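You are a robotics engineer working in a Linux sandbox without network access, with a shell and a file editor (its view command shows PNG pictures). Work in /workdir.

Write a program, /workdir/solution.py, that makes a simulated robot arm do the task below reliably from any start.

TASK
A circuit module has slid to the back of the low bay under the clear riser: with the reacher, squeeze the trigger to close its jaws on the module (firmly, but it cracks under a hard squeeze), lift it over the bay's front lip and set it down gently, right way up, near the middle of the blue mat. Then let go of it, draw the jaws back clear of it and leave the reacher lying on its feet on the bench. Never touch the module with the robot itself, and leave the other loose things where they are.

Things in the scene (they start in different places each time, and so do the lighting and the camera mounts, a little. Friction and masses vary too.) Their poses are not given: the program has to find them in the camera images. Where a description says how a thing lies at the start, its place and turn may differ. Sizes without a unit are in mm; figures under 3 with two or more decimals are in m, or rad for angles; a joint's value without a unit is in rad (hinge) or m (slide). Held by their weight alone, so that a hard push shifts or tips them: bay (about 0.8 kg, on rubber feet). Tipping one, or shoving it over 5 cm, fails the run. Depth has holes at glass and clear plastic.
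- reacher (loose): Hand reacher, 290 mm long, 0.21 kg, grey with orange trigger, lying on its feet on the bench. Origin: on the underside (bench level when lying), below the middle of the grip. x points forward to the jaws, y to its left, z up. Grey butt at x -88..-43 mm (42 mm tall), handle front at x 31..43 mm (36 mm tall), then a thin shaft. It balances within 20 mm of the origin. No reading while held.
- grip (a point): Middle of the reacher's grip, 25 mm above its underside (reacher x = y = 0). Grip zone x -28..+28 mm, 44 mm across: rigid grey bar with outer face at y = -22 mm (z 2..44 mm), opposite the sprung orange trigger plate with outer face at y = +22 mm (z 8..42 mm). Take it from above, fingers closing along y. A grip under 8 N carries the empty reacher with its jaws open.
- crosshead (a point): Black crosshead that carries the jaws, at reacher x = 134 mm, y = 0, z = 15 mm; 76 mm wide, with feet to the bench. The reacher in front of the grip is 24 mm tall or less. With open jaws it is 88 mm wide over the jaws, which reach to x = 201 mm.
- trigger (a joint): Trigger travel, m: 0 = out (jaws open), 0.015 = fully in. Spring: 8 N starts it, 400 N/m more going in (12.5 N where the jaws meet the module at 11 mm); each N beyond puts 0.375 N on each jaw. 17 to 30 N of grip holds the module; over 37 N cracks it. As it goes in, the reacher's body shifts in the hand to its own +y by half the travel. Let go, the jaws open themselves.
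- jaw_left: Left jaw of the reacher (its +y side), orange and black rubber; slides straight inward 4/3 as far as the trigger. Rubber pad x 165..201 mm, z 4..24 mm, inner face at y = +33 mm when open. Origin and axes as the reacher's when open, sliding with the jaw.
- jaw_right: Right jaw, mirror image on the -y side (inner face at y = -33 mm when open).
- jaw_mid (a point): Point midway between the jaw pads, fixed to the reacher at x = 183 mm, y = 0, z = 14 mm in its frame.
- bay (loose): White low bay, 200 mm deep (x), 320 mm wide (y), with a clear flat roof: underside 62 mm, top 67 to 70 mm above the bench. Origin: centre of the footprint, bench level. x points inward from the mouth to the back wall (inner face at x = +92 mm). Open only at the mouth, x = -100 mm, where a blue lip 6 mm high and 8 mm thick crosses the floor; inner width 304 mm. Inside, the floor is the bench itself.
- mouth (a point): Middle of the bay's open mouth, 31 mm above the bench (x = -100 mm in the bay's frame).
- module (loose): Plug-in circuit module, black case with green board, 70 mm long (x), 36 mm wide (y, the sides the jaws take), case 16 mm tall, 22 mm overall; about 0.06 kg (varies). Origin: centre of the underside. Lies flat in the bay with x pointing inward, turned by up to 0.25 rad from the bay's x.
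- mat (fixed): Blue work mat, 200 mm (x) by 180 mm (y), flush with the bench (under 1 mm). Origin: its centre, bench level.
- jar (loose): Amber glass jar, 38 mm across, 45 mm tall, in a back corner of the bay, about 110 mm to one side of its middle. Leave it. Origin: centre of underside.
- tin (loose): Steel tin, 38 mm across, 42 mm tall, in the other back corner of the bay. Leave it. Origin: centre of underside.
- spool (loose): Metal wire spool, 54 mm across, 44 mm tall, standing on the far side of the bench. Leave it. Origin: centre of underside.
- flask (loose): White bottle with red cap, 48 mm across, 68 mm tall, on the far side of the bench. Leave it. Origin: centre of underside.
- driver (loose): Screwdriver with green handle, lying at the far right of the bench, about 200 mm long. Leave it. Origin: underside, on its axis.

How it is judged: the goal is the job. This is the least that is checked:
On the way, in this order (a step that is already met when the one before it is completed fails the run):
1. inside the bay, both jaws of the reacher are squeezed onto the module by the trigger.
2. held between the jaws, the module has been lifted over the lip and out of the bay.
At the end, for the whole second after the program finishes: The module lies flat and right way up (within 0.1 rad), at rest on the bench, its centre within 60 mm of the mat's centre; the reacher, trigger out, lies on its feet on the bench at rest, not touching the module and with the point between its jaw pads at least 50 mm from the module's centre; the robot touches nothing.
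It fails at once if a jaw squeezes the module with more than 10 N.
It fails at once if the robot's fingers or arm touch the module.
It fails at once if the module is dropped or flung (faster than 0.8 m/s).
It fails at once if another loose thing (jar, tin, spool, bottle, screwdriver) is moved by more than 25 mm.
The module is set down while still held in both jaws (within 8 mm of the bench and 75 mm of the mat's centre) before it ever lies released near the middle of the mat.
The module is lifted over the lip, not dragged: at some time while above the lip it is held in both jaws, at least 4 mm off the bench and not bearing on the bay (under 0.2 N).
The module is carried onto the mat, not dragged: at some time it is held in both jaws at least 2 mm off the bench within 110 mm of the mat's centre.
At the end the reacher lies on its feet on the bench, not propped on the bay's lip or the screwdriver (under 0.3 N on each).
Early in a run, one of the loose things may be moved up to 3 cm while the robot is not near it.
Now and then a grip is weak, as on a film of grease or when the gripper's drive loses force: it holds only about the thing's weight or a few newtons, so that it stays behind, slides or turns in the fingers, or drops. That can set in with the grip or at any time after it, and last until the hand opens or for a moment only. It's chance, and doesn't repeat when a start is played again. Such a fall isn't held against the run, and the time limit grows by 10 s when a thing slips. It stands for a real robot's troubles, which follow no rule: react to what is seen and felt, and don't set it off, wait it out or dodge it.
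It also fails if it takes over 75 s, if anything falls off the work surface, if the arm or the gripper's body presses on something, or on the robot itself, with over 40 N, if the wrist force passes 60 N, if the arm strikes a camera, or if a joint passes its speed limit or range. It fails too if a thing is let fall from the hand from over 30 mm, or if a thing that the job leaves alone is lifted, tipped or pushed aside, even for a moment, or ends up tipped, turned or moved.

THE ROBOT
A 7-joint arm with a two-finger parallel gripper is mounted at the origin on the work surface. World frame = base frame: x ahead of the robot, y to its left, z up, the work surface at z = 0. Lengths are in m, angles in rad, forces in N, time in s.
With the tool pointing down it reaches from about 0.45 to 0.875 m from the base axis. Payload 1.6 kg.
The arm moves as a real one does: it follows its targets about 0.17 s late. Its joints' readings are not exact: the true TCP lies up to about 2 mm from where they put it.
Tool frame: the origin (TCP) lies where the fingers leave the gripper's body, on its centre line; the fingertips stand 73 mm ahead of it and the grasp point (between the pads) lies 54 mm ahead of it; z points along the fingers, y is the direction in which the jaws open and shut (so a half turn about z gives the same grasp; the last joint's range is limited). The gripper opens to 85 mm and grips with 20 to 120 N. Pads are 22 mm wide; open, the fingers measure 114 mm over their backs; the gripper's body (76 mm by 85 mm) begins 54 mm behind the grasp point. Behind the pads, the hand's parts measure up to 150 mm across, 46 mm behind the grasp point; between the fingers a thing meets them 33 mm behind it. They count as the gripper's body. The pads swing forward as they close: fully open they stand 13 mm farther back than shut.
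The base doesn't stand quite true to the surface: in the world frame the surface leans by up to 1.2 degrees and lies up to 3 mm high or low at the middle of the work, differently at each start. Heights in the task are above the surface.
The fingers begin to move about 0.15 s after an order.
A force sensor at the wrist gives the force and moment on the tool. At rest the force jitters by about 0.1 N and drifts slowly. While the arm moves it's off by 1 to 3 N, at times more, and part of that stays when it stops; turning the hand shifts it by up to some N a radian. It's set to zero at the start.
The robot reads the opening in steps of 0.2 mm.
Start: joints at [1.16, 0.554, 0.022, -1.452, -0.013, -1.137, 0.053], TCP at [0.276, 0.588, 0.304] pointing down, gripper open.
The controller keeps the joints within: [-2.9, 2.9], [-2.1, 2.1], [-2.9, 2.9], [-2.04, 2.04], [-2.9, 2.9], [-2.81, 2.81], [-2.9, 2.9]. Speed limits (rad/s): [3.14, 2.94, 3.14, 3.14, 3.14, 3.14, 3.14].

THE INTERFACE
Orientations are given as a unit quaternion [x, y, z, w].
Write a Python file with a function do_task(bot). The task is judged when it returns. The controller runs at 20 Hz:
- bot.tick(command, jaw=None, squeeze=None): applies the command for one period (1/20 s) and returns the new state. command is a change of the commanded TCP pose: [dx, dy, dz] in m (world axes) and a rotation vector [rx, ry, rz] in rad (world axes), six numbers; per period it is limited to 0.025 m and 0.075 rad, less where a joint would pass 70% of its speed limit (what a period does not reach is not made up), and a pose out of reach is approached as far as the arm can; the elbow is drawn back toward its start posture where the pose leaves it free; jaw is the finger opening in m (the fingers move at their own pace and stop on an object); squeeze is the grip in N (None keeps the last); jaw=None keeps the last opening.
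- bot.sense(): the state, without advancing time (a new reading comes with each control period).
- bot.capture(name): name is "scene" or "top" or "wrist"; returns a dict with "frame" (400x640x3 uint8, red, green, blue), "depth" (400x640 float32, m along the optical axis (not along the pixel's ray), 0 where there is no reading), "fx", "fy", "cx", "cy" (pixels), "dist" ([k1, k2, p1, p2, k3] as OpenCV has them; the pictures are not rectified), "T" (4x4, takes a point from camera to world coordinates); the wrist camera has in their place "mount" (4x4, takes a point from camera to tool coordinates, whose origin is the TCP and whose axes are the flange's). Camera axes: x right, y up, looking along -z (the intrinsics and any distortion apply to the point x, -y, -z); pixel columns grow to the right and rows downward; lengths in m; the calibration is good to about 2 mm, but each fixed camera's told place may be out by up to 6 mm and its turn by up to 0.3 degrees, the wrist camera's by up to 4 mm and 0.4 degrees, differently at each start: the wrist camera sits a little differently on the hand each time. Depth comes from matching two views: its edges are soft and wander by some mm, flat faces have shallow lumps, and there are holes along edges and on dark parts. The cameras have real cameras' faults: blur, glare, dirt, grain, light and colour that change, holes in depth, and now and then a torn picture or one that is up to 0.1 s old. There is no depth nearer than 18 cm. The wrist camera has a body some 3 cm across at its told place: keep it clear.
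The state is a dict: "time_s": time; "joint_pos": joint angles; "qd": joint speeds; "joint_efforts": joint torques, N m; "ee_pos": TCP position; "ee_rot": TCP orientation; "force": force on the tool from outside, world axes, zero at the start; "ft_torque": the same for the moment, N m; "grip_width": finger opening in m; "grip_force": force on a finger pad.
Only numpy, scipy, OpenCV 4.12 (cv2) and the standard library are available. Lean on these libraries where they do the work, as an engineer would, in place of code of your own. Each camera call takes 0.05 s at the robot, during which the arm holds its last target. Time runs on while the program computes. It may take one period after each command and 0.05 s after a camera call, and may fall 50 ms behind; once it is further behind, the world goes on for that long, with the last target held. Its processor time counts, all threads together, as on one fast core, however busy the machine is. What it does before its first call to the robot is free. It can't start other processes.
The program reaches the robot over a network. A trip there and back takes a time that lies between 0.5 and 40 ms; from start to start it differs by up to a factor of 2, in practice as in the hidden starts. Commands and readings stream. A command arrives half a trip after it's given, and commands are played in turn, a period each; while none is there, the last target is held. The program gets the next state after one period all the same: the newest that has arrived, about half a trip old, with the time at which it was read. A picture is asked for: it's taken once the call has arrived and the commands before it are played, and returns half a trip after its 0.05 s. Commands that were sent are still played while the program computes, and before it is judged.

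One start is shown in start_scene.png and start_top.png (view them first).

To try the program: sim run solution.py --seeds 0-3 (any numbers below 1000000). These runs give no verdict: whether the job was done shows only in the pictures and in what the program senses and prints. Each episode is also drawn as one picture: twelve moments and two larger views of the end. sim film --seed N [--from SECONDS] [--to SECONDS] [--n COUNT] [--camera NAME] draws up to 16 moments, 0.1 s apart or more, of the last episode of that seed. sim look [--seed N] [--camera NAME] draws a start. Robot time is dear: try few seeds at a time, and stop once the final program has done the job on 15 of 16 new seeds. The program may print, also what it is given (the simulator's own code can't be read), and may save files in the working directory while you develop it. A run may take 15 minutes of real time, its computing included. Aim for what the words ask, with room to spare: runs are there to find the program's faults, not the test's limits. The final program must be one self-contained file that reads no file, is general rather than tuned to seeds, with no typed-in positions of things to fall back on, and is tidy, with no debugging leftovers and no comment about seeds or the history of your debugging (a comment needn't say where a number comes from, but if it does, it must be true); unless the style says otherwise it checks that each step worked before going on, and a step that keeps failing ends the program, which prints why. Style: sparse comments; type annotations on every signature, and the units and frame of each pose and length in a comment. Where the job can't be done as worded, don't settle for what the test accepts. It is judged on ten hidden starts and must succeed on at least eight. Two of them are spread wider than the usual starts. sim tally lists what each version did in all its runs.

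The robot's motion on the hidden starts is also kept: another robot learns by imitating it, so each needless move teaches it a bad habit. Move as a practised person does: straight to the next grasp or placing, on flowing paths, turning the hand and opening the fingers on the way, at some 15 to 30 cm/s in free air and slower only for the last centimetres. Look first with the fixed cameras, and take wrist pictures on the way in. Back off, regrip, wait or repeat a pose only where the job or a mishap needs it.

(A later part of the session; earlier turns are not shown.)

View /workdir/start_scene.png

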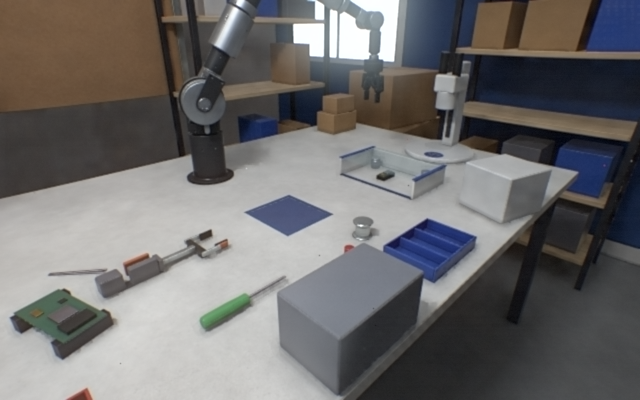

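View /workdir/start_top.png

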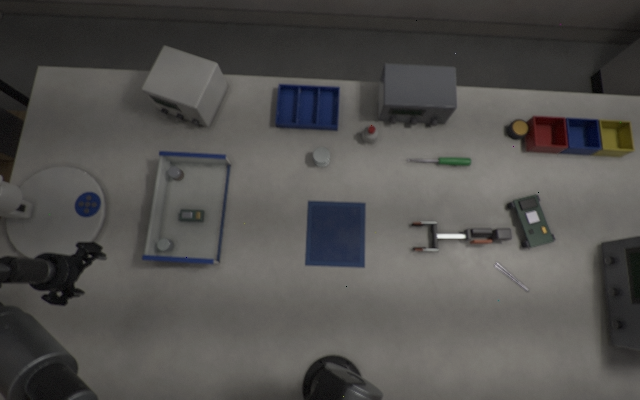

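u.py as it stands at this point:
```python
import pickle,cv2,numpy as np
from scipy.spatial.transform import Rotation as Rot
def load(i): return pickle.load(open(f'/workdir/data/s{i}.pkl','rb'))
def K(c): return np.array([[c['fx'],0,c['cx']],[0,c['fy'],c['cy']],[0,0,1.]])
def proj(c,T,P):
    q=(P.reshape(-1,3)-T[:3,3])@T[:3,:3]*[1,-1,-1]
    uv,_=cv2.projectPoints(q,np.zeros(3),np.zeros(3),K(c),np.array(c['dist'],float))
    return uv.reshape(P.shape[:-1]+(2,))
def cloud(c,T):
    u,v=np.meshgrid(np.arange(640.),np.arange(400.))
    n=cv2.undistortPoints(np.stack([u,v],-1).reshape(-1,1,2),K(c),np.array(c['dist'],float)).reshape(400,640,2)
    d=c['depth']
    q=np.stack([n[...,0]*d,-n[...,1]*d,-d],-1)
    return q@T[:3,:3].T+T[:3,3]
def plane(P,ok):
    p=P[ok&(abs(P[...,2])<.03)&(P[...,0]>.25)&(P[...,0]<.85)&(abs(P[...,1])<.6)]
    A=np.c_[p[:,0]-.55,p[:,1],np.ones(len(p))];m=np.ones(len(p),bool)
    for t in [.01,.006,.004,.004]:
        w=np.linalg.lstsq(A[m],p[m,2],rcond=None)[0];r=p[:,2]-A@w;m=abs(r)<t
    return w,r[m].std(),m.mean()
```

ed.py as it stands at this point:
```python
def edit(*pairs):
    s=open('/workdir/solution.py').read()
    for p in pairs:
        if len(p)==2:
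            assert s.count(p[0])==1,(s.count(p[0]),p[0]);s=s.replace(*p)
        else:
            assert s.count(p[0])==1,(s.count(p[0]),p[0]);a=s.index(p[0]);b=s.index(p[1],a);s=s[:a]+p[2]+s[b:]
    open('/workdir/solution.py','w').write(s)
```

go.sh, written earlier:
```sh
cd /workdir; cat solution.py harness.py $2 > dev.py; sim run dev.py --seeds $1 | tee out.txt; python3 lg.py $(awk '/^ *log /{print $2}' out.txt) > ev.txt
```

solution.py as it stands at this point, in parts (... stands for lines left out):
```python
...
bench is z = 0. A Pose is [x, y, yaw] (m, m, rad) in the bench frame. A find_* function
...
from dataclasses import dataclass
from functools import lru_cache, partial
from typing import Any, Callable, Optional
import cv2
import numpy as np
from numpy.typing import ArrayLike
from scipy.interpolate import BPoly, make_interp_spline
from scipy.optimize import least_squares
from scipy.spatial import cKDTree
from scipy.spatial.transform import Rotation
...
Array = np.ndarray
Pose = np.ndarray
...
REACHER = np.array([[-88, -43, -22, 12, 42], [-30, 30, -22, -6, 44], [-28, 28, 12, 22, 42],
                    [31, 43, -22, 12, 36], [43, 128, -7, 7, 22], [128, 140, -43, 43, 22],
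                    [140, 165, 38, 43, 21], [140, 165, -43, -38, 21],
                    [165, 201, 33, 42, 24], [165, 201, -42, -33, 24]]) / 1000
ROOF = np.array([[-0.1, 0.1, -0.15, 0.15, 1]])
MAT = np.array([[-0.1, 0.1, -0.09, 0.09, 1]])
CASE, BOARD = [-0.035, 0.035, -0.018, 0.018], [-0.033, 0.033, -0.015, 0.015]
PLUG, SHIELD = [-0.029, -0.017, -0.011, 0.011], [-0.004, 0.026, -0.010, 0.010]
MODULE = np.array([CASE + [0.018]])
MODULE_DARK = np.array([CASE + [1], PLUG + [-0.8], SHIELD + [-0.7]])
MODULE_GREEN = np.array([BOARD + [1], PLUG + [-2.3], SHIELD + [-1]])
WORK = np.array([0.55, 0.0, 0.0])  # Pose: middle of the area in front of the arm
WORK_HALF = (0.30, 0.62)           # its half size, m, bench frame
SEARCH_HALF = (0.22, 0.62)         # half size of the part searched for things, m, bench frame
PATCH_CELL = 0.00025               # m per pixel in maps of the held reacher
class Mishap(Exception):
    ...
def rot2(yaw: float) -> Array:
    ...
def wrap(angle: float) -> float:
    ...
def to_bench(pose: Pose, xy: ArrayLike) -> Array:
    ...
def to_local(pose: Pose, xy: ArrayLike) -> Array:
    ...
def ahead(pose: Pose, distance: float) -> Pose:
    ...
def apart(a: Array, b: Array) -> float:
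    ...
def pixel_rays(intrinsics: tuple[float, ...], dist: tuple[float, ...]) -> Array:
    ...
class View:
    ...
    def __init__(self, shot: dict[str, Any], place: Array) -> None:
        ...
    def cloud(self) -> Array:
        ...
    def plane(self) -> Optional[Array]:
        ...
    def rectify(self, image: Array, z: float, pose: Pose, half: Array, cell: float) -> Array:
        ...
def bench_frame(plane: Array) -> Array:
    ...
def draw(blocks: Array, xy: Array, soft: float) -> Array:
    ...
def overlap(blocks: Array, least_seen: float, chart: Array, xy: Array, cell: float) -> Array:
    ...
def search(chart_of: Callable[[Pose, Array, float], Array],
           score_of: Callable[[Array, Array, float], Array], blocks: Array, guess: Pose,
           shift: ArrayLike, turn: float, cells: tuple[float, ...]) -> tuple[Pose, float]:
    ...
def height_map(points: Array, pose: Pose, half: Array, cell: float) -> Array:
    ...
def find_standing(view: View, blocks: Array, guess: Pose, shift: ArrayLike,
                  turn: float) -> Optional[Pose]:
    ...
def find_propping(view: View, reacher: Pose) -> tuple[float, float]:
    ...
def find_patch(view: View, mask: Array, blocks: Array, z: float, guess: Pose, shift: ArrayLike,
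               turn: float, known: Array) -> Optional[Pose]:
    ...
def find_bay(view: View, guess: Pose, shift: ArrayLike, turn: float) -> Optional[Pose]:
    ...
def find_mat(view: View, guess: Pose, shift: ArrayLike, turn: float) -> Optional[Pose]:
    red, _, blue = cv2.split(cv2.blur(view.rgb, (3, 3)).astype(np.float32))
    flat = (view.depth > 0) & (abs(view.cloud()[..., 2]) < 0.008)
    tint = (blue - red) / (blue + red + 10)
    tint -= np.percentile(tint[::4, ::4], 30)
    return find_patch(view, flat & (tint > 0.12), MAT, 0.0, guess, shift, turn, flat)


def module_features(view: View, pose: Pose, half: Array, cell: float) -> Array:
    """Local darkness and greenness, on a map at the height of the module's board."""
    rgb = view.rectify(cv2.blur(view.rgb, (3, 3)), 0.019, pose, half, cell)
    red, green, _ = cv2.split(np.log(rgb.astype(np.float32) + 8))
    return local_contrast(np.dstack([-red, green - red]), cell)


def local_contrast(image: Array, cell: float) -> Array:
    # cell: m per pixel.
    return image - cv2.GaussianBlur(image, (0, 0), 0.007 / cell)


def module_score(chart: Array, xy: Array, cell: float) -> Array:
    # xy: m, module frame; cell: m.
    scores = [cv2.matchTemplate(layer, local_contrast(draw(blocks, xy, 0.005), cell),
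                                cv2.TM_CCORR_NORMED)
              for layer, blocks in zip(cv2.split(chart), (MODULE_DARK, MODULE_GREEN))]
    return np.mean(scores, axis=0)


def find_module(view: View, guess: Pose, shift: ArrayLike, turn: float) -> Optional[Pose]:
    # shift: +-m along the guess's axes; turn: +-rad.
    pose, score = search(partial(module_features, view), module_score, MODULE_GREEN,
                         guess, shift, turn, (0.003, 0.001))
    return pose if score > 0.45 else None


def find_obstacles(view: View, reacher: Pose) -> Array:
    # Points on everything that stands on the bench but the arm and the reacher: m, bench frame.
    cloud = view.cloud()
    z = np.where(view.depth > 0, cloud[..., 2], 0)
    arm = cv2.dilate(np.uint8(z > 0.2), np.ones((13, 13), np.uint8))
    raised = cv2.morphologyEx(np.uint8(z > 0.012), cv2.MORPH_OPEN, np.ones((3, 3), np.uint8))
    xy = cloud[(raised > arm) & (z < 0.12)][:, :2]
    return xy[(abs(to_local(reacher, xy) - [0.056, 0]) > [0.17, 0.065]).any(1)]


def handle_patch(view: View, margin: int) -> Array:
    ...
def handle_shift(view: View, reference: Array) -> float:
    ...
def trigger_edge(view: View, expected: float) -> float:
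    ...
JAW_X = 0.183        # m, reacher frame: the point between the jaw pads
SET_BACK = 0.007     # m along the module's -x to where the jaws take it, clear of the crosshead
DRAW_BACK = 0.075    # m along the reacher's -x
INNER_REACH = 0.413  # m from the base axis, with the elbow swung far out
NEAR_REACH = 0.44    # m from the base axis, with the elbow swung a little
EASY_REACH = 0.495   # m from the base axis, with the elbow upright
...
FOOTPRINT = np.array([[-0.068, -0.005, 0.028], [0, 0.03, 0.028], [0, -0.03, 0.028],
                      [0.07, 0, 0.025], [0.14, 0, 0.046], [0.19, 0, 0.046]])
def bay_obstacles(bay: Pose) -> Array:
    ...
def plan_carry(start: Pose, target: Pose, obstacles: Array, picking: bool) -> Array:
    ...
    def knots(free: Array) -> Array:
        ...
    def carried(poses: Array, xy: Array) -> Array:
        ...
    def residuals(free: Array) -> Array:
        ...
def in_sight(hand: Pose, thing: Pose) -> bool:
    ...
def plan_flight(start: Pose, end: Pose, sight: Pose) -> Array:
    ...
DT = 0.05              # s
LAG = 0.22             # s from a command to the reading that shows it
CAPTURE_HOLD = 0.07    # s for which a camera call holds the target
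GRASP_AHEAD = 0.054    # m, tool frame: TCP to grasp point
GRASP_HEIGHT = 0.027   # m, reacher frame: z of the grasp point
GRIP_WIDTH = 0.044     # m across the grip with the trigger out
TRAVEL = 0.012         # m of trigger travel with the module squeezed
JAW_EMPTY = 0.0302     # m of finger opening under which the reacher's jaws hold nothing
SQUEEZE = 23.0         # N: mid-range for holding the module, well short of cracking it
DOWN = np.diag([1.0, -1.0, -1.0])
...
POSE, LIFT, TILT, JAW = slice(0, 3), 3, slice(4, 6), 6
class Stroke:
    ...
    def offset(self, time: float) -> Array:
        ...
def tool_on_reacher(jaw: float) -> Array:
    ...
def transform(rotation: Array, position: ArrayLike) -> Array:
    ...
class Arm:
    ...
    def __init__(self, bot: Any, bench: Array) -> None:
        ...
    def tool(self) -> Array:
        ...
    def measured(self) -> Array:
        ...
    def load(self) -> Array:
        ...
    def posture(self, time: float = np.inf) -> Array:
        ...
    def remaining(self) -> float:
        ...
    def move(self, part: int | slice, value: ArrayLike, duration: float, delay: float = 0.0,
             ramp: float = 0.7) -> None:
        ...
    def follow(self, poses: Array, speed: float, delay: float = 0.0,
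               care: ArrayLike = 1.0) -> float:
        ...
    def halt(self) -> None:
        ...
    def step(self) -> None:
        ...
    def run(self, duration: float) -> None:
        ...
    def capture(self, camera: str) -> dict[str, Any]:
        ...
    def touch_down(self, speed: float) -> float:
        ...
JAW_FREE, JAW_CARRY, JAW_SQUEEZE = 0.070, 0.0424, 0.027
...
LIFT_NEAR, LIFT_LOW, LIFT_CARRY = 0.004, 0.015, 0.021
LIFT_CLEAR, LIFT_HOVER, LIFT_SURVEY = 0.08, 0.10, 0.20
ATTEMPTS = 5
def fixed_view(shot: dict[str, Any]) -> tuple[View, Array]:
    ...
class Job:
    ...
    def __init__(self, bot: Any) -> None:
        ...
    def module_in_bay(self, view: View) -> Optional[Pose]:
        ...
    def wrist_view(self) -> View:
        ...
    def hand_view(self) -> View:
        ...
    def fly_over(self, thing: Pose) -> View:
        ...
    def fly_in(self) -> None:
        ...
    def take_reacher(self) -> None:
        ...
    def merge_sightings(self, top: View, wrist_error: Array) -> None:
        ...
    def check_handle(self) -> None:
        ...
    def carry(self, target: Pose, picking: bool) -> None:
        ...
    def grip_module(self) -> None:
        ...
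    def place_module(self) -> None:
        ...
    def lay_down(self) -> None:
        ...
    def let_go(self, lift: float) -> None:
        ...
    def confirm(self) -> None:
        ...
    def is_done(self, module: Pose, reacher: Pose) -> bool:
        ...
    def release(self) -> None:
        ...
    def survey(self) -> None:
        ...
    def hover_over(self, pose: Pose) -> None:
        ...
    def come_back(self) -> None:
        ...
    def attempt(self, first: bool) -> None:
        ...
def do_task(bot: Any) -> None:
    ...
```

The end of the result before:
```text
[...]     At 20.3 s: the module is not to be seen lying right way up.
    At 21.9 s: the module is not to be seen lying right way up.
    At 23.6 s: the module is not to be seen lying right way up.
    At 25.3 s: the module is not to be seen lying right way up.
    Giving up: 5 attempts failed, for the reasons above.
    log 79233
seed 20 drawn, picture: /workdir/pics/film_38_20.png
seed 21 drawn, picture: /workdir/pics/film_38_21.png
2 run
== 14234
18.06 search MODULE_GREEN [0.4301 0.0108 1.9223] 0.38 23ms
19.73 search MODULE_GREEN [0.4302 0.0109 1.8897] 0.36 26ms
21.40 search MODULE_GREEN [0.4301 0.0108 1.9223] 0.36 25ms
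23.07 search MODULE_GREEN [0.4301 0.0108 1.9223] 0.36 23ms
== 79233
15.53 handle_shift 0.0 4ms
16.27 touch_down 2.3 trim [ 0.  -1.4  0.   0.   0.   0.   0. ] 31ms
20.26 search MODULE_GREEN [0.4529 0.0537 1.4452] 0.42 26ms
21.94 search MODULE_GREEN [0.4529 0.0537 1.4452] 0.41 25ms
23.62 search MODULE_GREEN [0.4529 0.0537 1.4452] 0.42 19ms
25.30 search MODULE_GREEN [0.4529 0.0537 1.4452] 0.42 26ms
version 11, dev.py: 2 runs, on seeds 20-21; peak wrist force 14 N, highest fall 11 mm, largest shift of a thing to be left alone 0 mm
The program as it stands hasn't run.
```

```bash
cd /workdir; cat > t4.py <<'E'
import solution as S,pickle,glob
from solution import *
from u import load
np.set_printoptions(precision=2,suppress=True,linewidth=220)
cases={'top':[],'fly':[],'mat':[],'decoy':[]}
for i in range(16):
    v=fixed_view(load(i)['top'])[0];b=find_bay(v,WORK,SEARCH_HALF,np.pi/2);b[2]%=np.pi;cases['top'].append((v,b,(.07,.11),.6))
    cases['decoy'].append((v,find_standing(v,REACHER,WORK,SEARCH_HALF,np.pi),.11,.9))
for f in glob.glob('data/r[0-9]*.pkl'):
    R=pickle.load(open(f,'rb'))
    for e in R['ev']:
        if 'MODULE_GREEN' in e:
            t=float(e.split()[0]);p=np.array(e.split('[')[1].split(']')[0].split(),float)
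            for n,a,c,b in R['pics']:
                if n=='wrist' and abs(b['time_s']-t)<.02 and not 5<t<8:
                    c=dict(c,depth=c['depth'].astype(np.float32));v=View(c,transform(Rotation.from_quat(a['ee_rot']).as_matrix(),a['ee_pos'])@c['mount'])
                    cases['mat' if p[1]<.16 else 'fly'].append((v,p+[.01,.01,.1],.11,.9))
    n,a,c,b=[p for p in R['pics'] if p[0]=='wrist'][2];c=dict(c,depth=c['depth'].astype(np.float32))
    cases['decoy'].append((View(c,transform(Rotation.from_quat(a['ee_rot']).as_matrix(),a['ee_pos'])@c['mount']),np.r_[a['ee_pos'][:2],1.6],.11,.9))
F={'old':lambda r,g,b:g-r,'max':lambda r,g,b:g-np.maximum(r,b),'max.1':lambda r,g,b:g-np.maximum(r,b-.12)}
ref={}
for k,f in F.items():
    def feat(view,pose,half,cell):
        r,g,b=cv2.split(np.log(view.rectify(cv2.blur(view.rgb,(3,3)),.019,pose,half,cell).astype(np.float32)+8));return local_contrast(np.dstack([-r,f(r,g,b)]),cell)
    for n,C in cases.items():
        o=[search(partial(feat,v),module_score,MODULE_GREEN,g,s,t,(.003,.001)) for v,g,s,t in C];P=np.array([x[0] for x in o]);ref.setdefault(n,P)
        print(k,n,np.percentile([x[1] for x in o],[0,50,100]),abs(P-ref[n]).max(0)*[1e3,1e3,1])
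cv2.imwrite('pics/a.png',np.hstack([c[0].rgb[...,::-1] for c in cases['mat'][::4]]))
E
python3 t4.py
```

View /workdir/pics/a.png

```text
old top [0.65 0.73 0.79] [0. 0. 0.]
old fly [0.73 0.84 0.92] [0. 0. 0.]
old mat [0.36 0.4  0.67] [0. 0. 0.]
old decoy [0.23 0.3  0.36] [0. 0. 0.]
max top [0.61 0.71 0.78] [0.95 0.94 0.03]
max fly [0.68 0.81 0.92] [1.14 1.16 0.03]
max mat [0.34 0.36 0.63] [75.01 68.74  1.21]
max decoy [0.2  0.3  0.39] [163.11 168.78   1.37]
max.1 top [0.65 0.73 0.79] [0. 0. 0.]
max.1 fly [0.73 0.84 0.92] [0. 0. 0.]
max.1 mat [0.39 0.41 0.7 ] [75.01 68.4   1.21]
max.1 decoy [0.2  0.3  0.36] [160.43 168.78   0.49]
```

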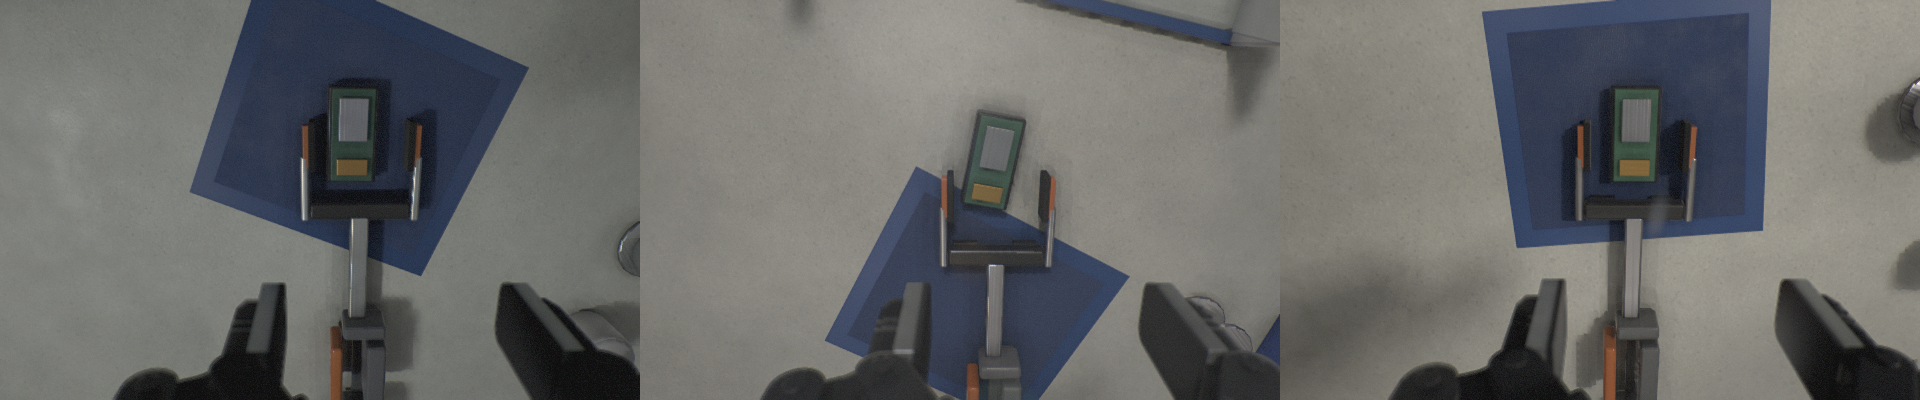

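```bash
cd /workdir; python3 - <<'E'
s=open('t4.py').read()
s=s[:s.index("F={")]+'''
import time
ref={n:np.array([search(partial(module_features,v),module_score,MODULE_GREEN,g,s,t,(.003,.001))[0] for v,g,s,t in C]) for n,C in cases.items()}
BRIGHT=np.array([PLUG+[.8],SHIELD+[1]]);GOLD=np.array([PLUG+[1]])
def feat(view,pose,half,cell):
    r,g,b=cv2.split(np.log(view.rectify(cv2.blur(view.rgb,(3,3)),.019,pose,half,cell).astype(np.float32)+8));return np.dstack([-r,g-r,r+g-2*b])
def sc(chart,xy,cell):
    face=np.float32(draw(MODULE,xy,cell)>.017);out=[]
    for layer,blocks in zip(cv2.split(chart),(MODULE_DARK,MODULE_GREEN,GOLD)):
        out.append(np.nan_to_num(cv2.matchTemplate(layer,draw(blocks,xy,.004),cv2.TM_CCOEFF_NORMED,mask=face),posinf=0,neginf=0).clip(-1,1))
    return np.mean(out,0)
for n,C in cases.items():
    t0=time.time();o=[search(partial(feat,v),sc,MODULE_GREEN,g,s,t,(.003,.001)) for v,g,s,t in C];P=np.array([x[0] for x in o])
    print(n,np.percentile([x[1] for x in o],[0,50,100]),abs(P-ref[n]).max(0)*[1e3,1e3,1],(time.time()-t0)/len(C))
'''
open('t5.py','w').write(s)
E
python3 t5.py
```

```text
top [0.76 0.83 0.87] [1.75 1.31 0.03] 0.1548784226179123
fly [0.9  0.94 0.97] [0.95 0.97 0.03] 0.218648890654246
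mat [0.91 0.92 0.94] [75.83 67.78  1.18] 0.2174696922302246
decoy [0.38 0.46 0.53] [ 75.   101.05   1.27] 0.2115411666723398
```

```bash
cd /workdir; python3 - <<'E'
from ed import edit
edit(
("def module_features","def find_obstacles",'''def module_features(view: View, pose: Pose, half: Array, cell: float) -> Array:
    """Darkness, green and gold, on a map at the height of the module's board."""
    rgb = view.rectify(cv2.blur(view.rgb, (3, 3)), 0.019, pose, half, cell)  # m, bench frame
    red, green, blue = cv2.split(np.log((rgb.astype(np.float32) + 8) / 100))
    return np.dstack([-red, green - red, red + green - 2 * blue])


def module_score(chart: Array, xy: Array, cell: float) -> Array:
    """Correlation with the module's face alone, whatever it lies on."""
    # xy: m, module frame; cell: m.
    face = draw(MODULE, xy, cell)
    face /= face.sum()
    scores = []
    for layer, blocks in zip(cv2.split(chart), (MODULE_DARK, MODULE_GREEN, MODULE_GOLD)):
        shape = draw(blocks, xy, 0.004)
        shape -= np.sum(shape * face)
        variance = cv2.matchTemplate(layer * layer, face, cv2.TM_CCORR) \\
            - cv2.matchTemplate(layer, face, cv2.TM_CCORR) ** 2
        scores.append(cv2.matchTemplate(layer, shape * face, cv2.TM_CCORR)
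                      / np.sqrt((variance + 1e-4) * np.sum(shape * shape * face)))
    return np.mean(scores, axis=0)


def find_module(view: View, guess: Pose, shift: ArrayLike, turn: float) -> Optional[Pose]:
    pose, score = search(partial(module_features, view), module_score, MODULE_GREEN, guess,
                         shift, turn, (0.003, 0.001))
    return pose if score > 0.6 else None


'''),
("\nWORK = ","MODULE_GOLD = np.array([PLUG + [1]])\n\nWORK = "),
)
s=open('t4.py').read()
open('t5.py','w').write(s[:s.index("F={")]+'''
import time
for n,C in cases.items():
    t0=time.time();o=[search(partial(module_features,v),module_score,MODULE_GREEN,g,s,t,(.003,.001)) for v,g,s,t in C];P=np.array([x[0] for x in o])
    print(n,np.percentile([x[1] for x in o],[0,50,100]),abs(P-[c[1] for c in C]+[.01,.01,.1]).max(0)*[1e3,1e3,1],(time.time()-t0)/len(C))
''')
E
python3 t5.py; sh go.sh 20,21 inj.py; awk '$1>14||/==|GREEN|merge/' ev.txt;  sim tally | tail -2
```

```text
top [0.74 0.81 0.86] [37.36 28.98  0.33] 0.05460578203201294
fly [0.89 0.93 0.96] [5.87 8.74 0.03] 0.0617248018582662
mat [0.86 0.88 0.92] [0.9  0.24 0.03] 0.05963889757792155
decoy [0.37 0.45 0.52] [ 95.23 118.97   1.18] 0.06326514024000901
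seed 20: ran (32.22 s, 0.46 s of it while the program computed)
  peaks (forces smoothed over 0.04 s; joint_speed as a share of its limit): {'wrist_N': 13.9, 'joint_speed': 0.23}
  printed:
    fault at 14.92
    At 15.1 s: the grip gave way.
    Done: the module is on the mat and the reacher lies clear of it.
    log 14234
seed 21: ran (28.67 s, 0.53 s of it while the program computed)
  peaks (forces smoothed over 0.04 s; joint_speed as a share of its limit): {'wrist_N': 13.17, 'joint_speed': 0.24}
  printed:
    fault at 17.08
    At 17.3 s: the grip gave way.
    Done: the module is on the mat and the reacher lies clear of it.
    log 79233
seed 20 drawn, picture: /workdir/pics/film_40_20.png
seed 21 drawn, picture: /workdir/pics/film_40_21.png
2 run
== 14234
0.35 search MODULE_GREEN [0.4842 0.3674 1.8516] 0.84 54ms
1.77 search MODULE_GREEN [0.4844 0.3694 1.8189] 0.93 56ms
6.25 search MODULE_GREEN [0.484  0.3677 1.8323] 0.82 54ms
6.25 merge_sightings (array([0.4844, 0.3694, 1.8189]), array([0.4844, 0.3694, 1.8189])) 101ms
18.18 search MODULE_GREEN [0.4301 0.0108 1.8896] 0.88 55ms
19.85 search REACHER [ 0.5021 -0.1657  1.9431] 0.97 55ms
19.98 search REACHER [ 0.5011 -0.1661  1.9232] 0.96 44ms
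21.84 plan_carry rmin 0.518 dyaw 0.00 end [ 0.4898 -0.1696  1.8905] 29ms
22.51 handle_shift 0.0 6ms
22.88 handle_shift 0.0 6ms
23.73 touch_down 1.2 trim [-0.3 -2.4  0.  -0.5  0.   0.   0. ] 40ms
24.70 grip_module (0.0316, 23.9) 197ms
24.70 plan_carry rmin 0.518 dyaw -0.00 end [ 0.4901 -0.1697  1.8903] 21ms
25.37 handle_shift 0.0 5ms
25.53 handle_shift 0.0 6ms
26.01 handle_shift 0.0 5ms
26.71 touch_down 3.5 trim [-0.3 -2.4  0.  -0.5  0.   0.   0. ] 28ms
29.31 touch_down 1.0 trim [-0.3 -2.4  0.  -0.5  0.   0.   0. ] 46ms
30.77 search REACHER [ 0.5137 -0.2409  1.8903] 0.97 36ms
30.84 search MODULE [0.4314 0.0097 2.0177] 0.91 15ms
== 79233
0.37 search MODULE_GREEN [0.5076 0.3409 1.244 ] 0.80 59ms
2.01 search MODULE_GREEN [0.5022 0.3328 1.2113] 0.90 59ms
6.26 search MODULE_GREEN [0.5076 0.3409 1.244 ] 0.80 52ms
6.26 merge_sightings (array([0.5022, 0.3328, 1.2113]), array([0.5022, 0.3328, 1.2113])) 102ms
15.68 handle_shift 0.0 6ms
16.43 touch_down 2.3 trim [ 0.  -1.4  0.   0.   0.   0.   0. ] 32ms
20.42 search MODULE_GREEN [0.4517 0.0544 1.4488] 0.87 59ms
22.10 search REACHER [ 0.4287 -0.1315  1.4303] 0.96 54ms
22.23 search REACHER [ 0.4287 -0.1315  1.4303] 0.97 43ms
25.71 touch_down 0.7 trim [-0.4 -1.4  0.   0.   0.   0.   0. ] 30ms
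27.19 search REACHER [ 0.4193 -0.2059  1.4503] 0.97 43ms
27.27 search MODULE [0.4512 0.0504 1.4488] 0.94 15ms
version 12, dev.py: 2 runs, on seeds 20-21; peak wrist force 14 N, highest fall 11 mm, largest shift of a thing to be left alone 0 mm
The program as it stands hasn't run.
```

```bash
cd /workdir; awk 'length>100' solution.py; python3 - <<'E'
import ast,re
s=open('solution.py').read();t=ast.parse(s)
for n in ast.walk(t):
    if isinstance(n,ast.FunctionDef):
        assert n.returns is not None and all(a.annotation or a.arg=='self' for a in n.args.args),n.name
        if len(re.findall(r'\b'+n.name+r'\b',s))<2: print('unused',n.name)
print([c for c in set(re.findall(r'\b[A-Z][A-Z_]+\b',s)) if len(re.findall(r'\b'+c+r'\b',s))<2])
E
sim run solution.py --seeds 100-107 | tee f1.txt | grep -v -E "printed|drawn"; sim tally | tail -2
```

```text
unused do_task
['INTER_LINEAR', 'TCP', 'MORPH_OPEN', 'TM_CCOEFF_NORMED']
seed 100: ran (21.79 s, 0.37 s of it while the program computed)
  peaks (forces smoothed over 0.04 s; joint_speed as a share of its limit): {'wrist_N': 9.89, 'joint_speed': 0.27}
    Done: the module is on the mat and the reacher lies clear of it.
seed 101: ran (22.59 s, 0.38 s of it while the program computed)
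  peaks (forces smoothed over 0.04 s; joint_speed as a share of its limit): {'wrist_N': 14.8, 'joint_speed': 0.24}
    Done: the module is on the mat and the reacher lies clear of it.
seed 102: ran (23.74 s, 0.38 s of it while the program computed)
  peaks (forces smoothed over 0.04 s; joint_speed as a share of its limit): {'wrist_N': 12.39, 'joint_speed': 0.22}
    Done: the module is on the mat and the reacher lies clear of it.
seed 103: ran (23.55 s, 0.32 s of it while the program computed)
  peaks (forces smoothed over 0.04 s; joint_speed as a share of its limit): {'wrist_N': 11.82, 'joint_speed': 0.18}
    Done: the module is on the mat and the reacher lies clear of it.
seed 104: ran (21.77 s, 0.32 s of it while the program computed)
  peaks (forces smoothed over 0.04 s; joint_speed as a share of its limit): {'wrist_N': 12.27, 'joint_speed': 0.27}
    Done: the module is on the mat and the reacher lies clear of it.
seed 105: ran (21.84 s, 0.25 s of it while the program computed)
  peaks (forces smoothed over 0.04 s; joint_speed as a share of its limit): {'wrist_N': 11.83, 'joint_speed': 0.24}
    Done: the module is on the mat and the reacher lies clear of it.
seed 106: ran (21.78 s, 0.38 s of it while the program computed)
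  peaks (forces smoothed over 0.04 s; joint_speed as a share of its limit): {'wrist_N': 11.55, 'joint_speed': 0.2}
    Done: the module is on the mat and the reacher lies clear of it.
seed 107: ran (22.34 s, 0.4 s of it while the program computed)
  peaks (forces smoothed over 0.04 s; joint_speed as a share of its limit): {'wrist_N': 8.65, 'joint_speed': 0.22}
    Done: the module is on the mat and the reacher lies clear of it.
8 run
version 12, dev.py: 2 runs, on seeds 20-21; peak wrist force 14 N, highest fall 11 mm, largest shift of a thing to be left alone 0 mm
version 13, solution.py as it stands: 8 runs, on seeds 100-107; peak wrist force 15 N, highest fall 0 mm, largest shift of a thing to be left alone 0 mm
```

```bash
cd /workdir; sim run solution.py --seeds 108-115 | tee f2.txt | grep -v -E "printed|drawn"; sim tally | tail -1; python3 - <<'E'
import re,cv2,numpy as np
fs=re.findall(r'seed (\d+) drawn, picture: (\S+)',open('f1.txt').read()+open('f2.txt').read());print(len(fs))
T=[]
for s,f in fs:
    im=cv2.imread(f);t=cv2.resize(im[515:635,930:1140],(480,274),interpolation=cv2.INTER_CUBIC);u=cv2.resize(im[800:1000,690:1110],(480,228));t=np.vstack([t,u]);cv2.putText(t,s,(5,265),0,.8,(0,0,255),2);T.append(t)
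T+=[T[0]*0]*(-len(T)%4)
cv2.imwrite('pics/a.png',np.vstack([np.hstack(T[i:i+4]) for i in range(0,len(T),4)]))
E
```

View /workdir/pics/a.png

```text
seed 108: ran (21.58 s, 0.33 s of it while the program computed)
  peaks (forces smoothed over 0.04 s; joint_speed as a share of its limit): {'wrist_N': 13.8, 'joint_speed': 0.2}
    Done: the module is on the mat and the reacher lies clear of it.
seed 109: ran (22.94 s, 0.34 s of it while the program computed)
  peaks (forces smoothed over 0.04 s; joint_speed as a share of its limit): {'wrist_N': 13.25, 'joint_speed': 0.29}
    Done: the module is on the mat and the reacher lies clear of it.
seed 110: ran (22.02 s, 0.36 s of it while the program computed)
  peaks (forces smoothed over 0.04 s; joint_speed as a share of its limit): {'wrist_N': 11.52, 'joint_speed': 0.2}
    Done: the module is on the mat and the reacher lies clear of it.
seed 111: ran (21.19 s, 0.33 s of it while the program computed)
  peaks (forces smoothed over 0.04 s; joint_speed as a share of its limit): {'wrist_N': 9.78, 'joint_speed': 0.24}
    Done: the module is on the mat and the reacher lies clear of it.
seed 112: ran (20.82 s, 0.34 s of it while the program computed)
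  peaks (forces smoothed over 0.04 s; joint_speed as a share of its limit): {'wrist_N': 11.93, 'joint_speed': 0.28}
    Done: the module is on the mat and the reacher lies clear of it.
seed 113: ran (22.63 s, 0.36 s of it while the program computed)
  peaks (forces smoothed over 0.04 s; joint_speed as a share of its limit): {'wrist_N': 14.06, 'joint_speed': 0.21}
    Done: the module is on the mat and the reacher lies clear of it.
seed 114: ran (22.05 s, 0.37 s of it while the program computed)
  peaks (forces smoothed over 0.04 s; joint_speed as a share of its limit): {'wrist_N': 14.67, 'joint_speed': 0.22}
    Done: the module is on the mat and the reacher lies clear of it.
seed 115: ran (21.66 s, 0.38 s of it while the program computed)
  peaks (forces smoothed over 0.04 s; joint_speed as a share of its limit): {'wrist_N': 14.92, 'joint_speed': 0.24}
    Done: the module is on the mat and the reacher lies clear of it.
8 run
version 13, solution.py as it stands: 16 runs, on seeds 100-115; peak wrist force 15 N, highest fall 0 mm, largest shift of a thing to be left alone 0 mm
16
```

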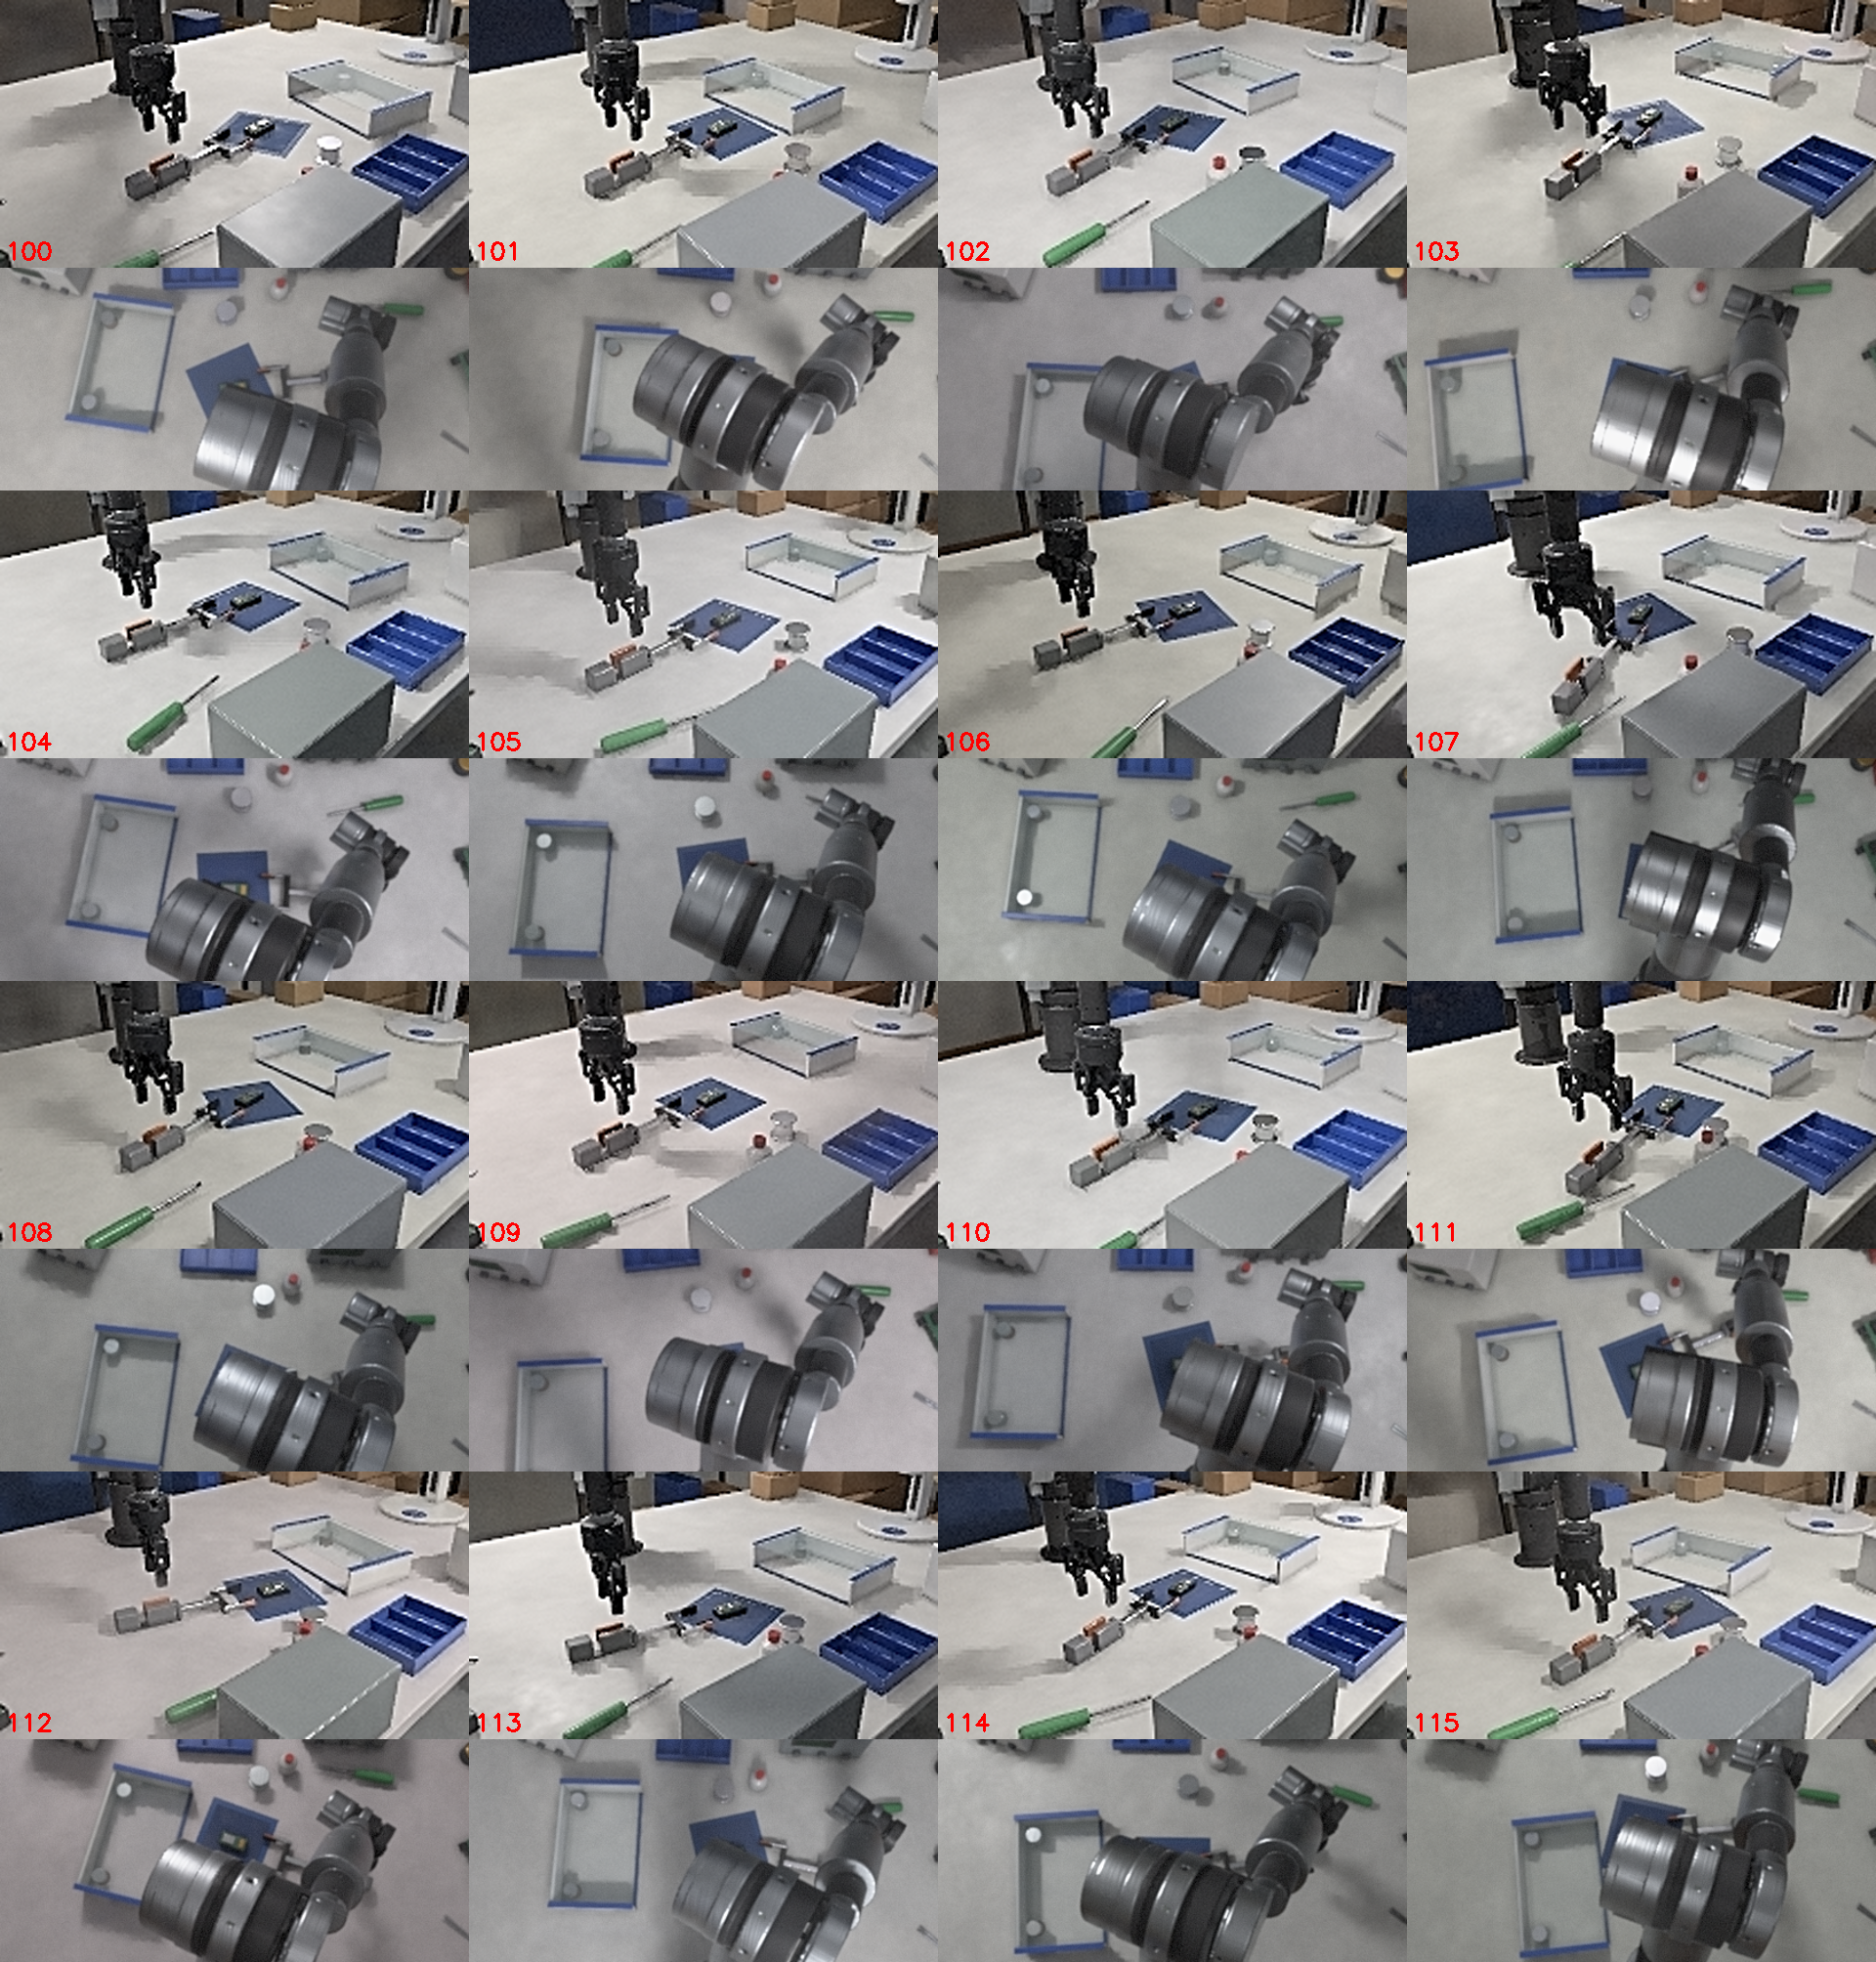

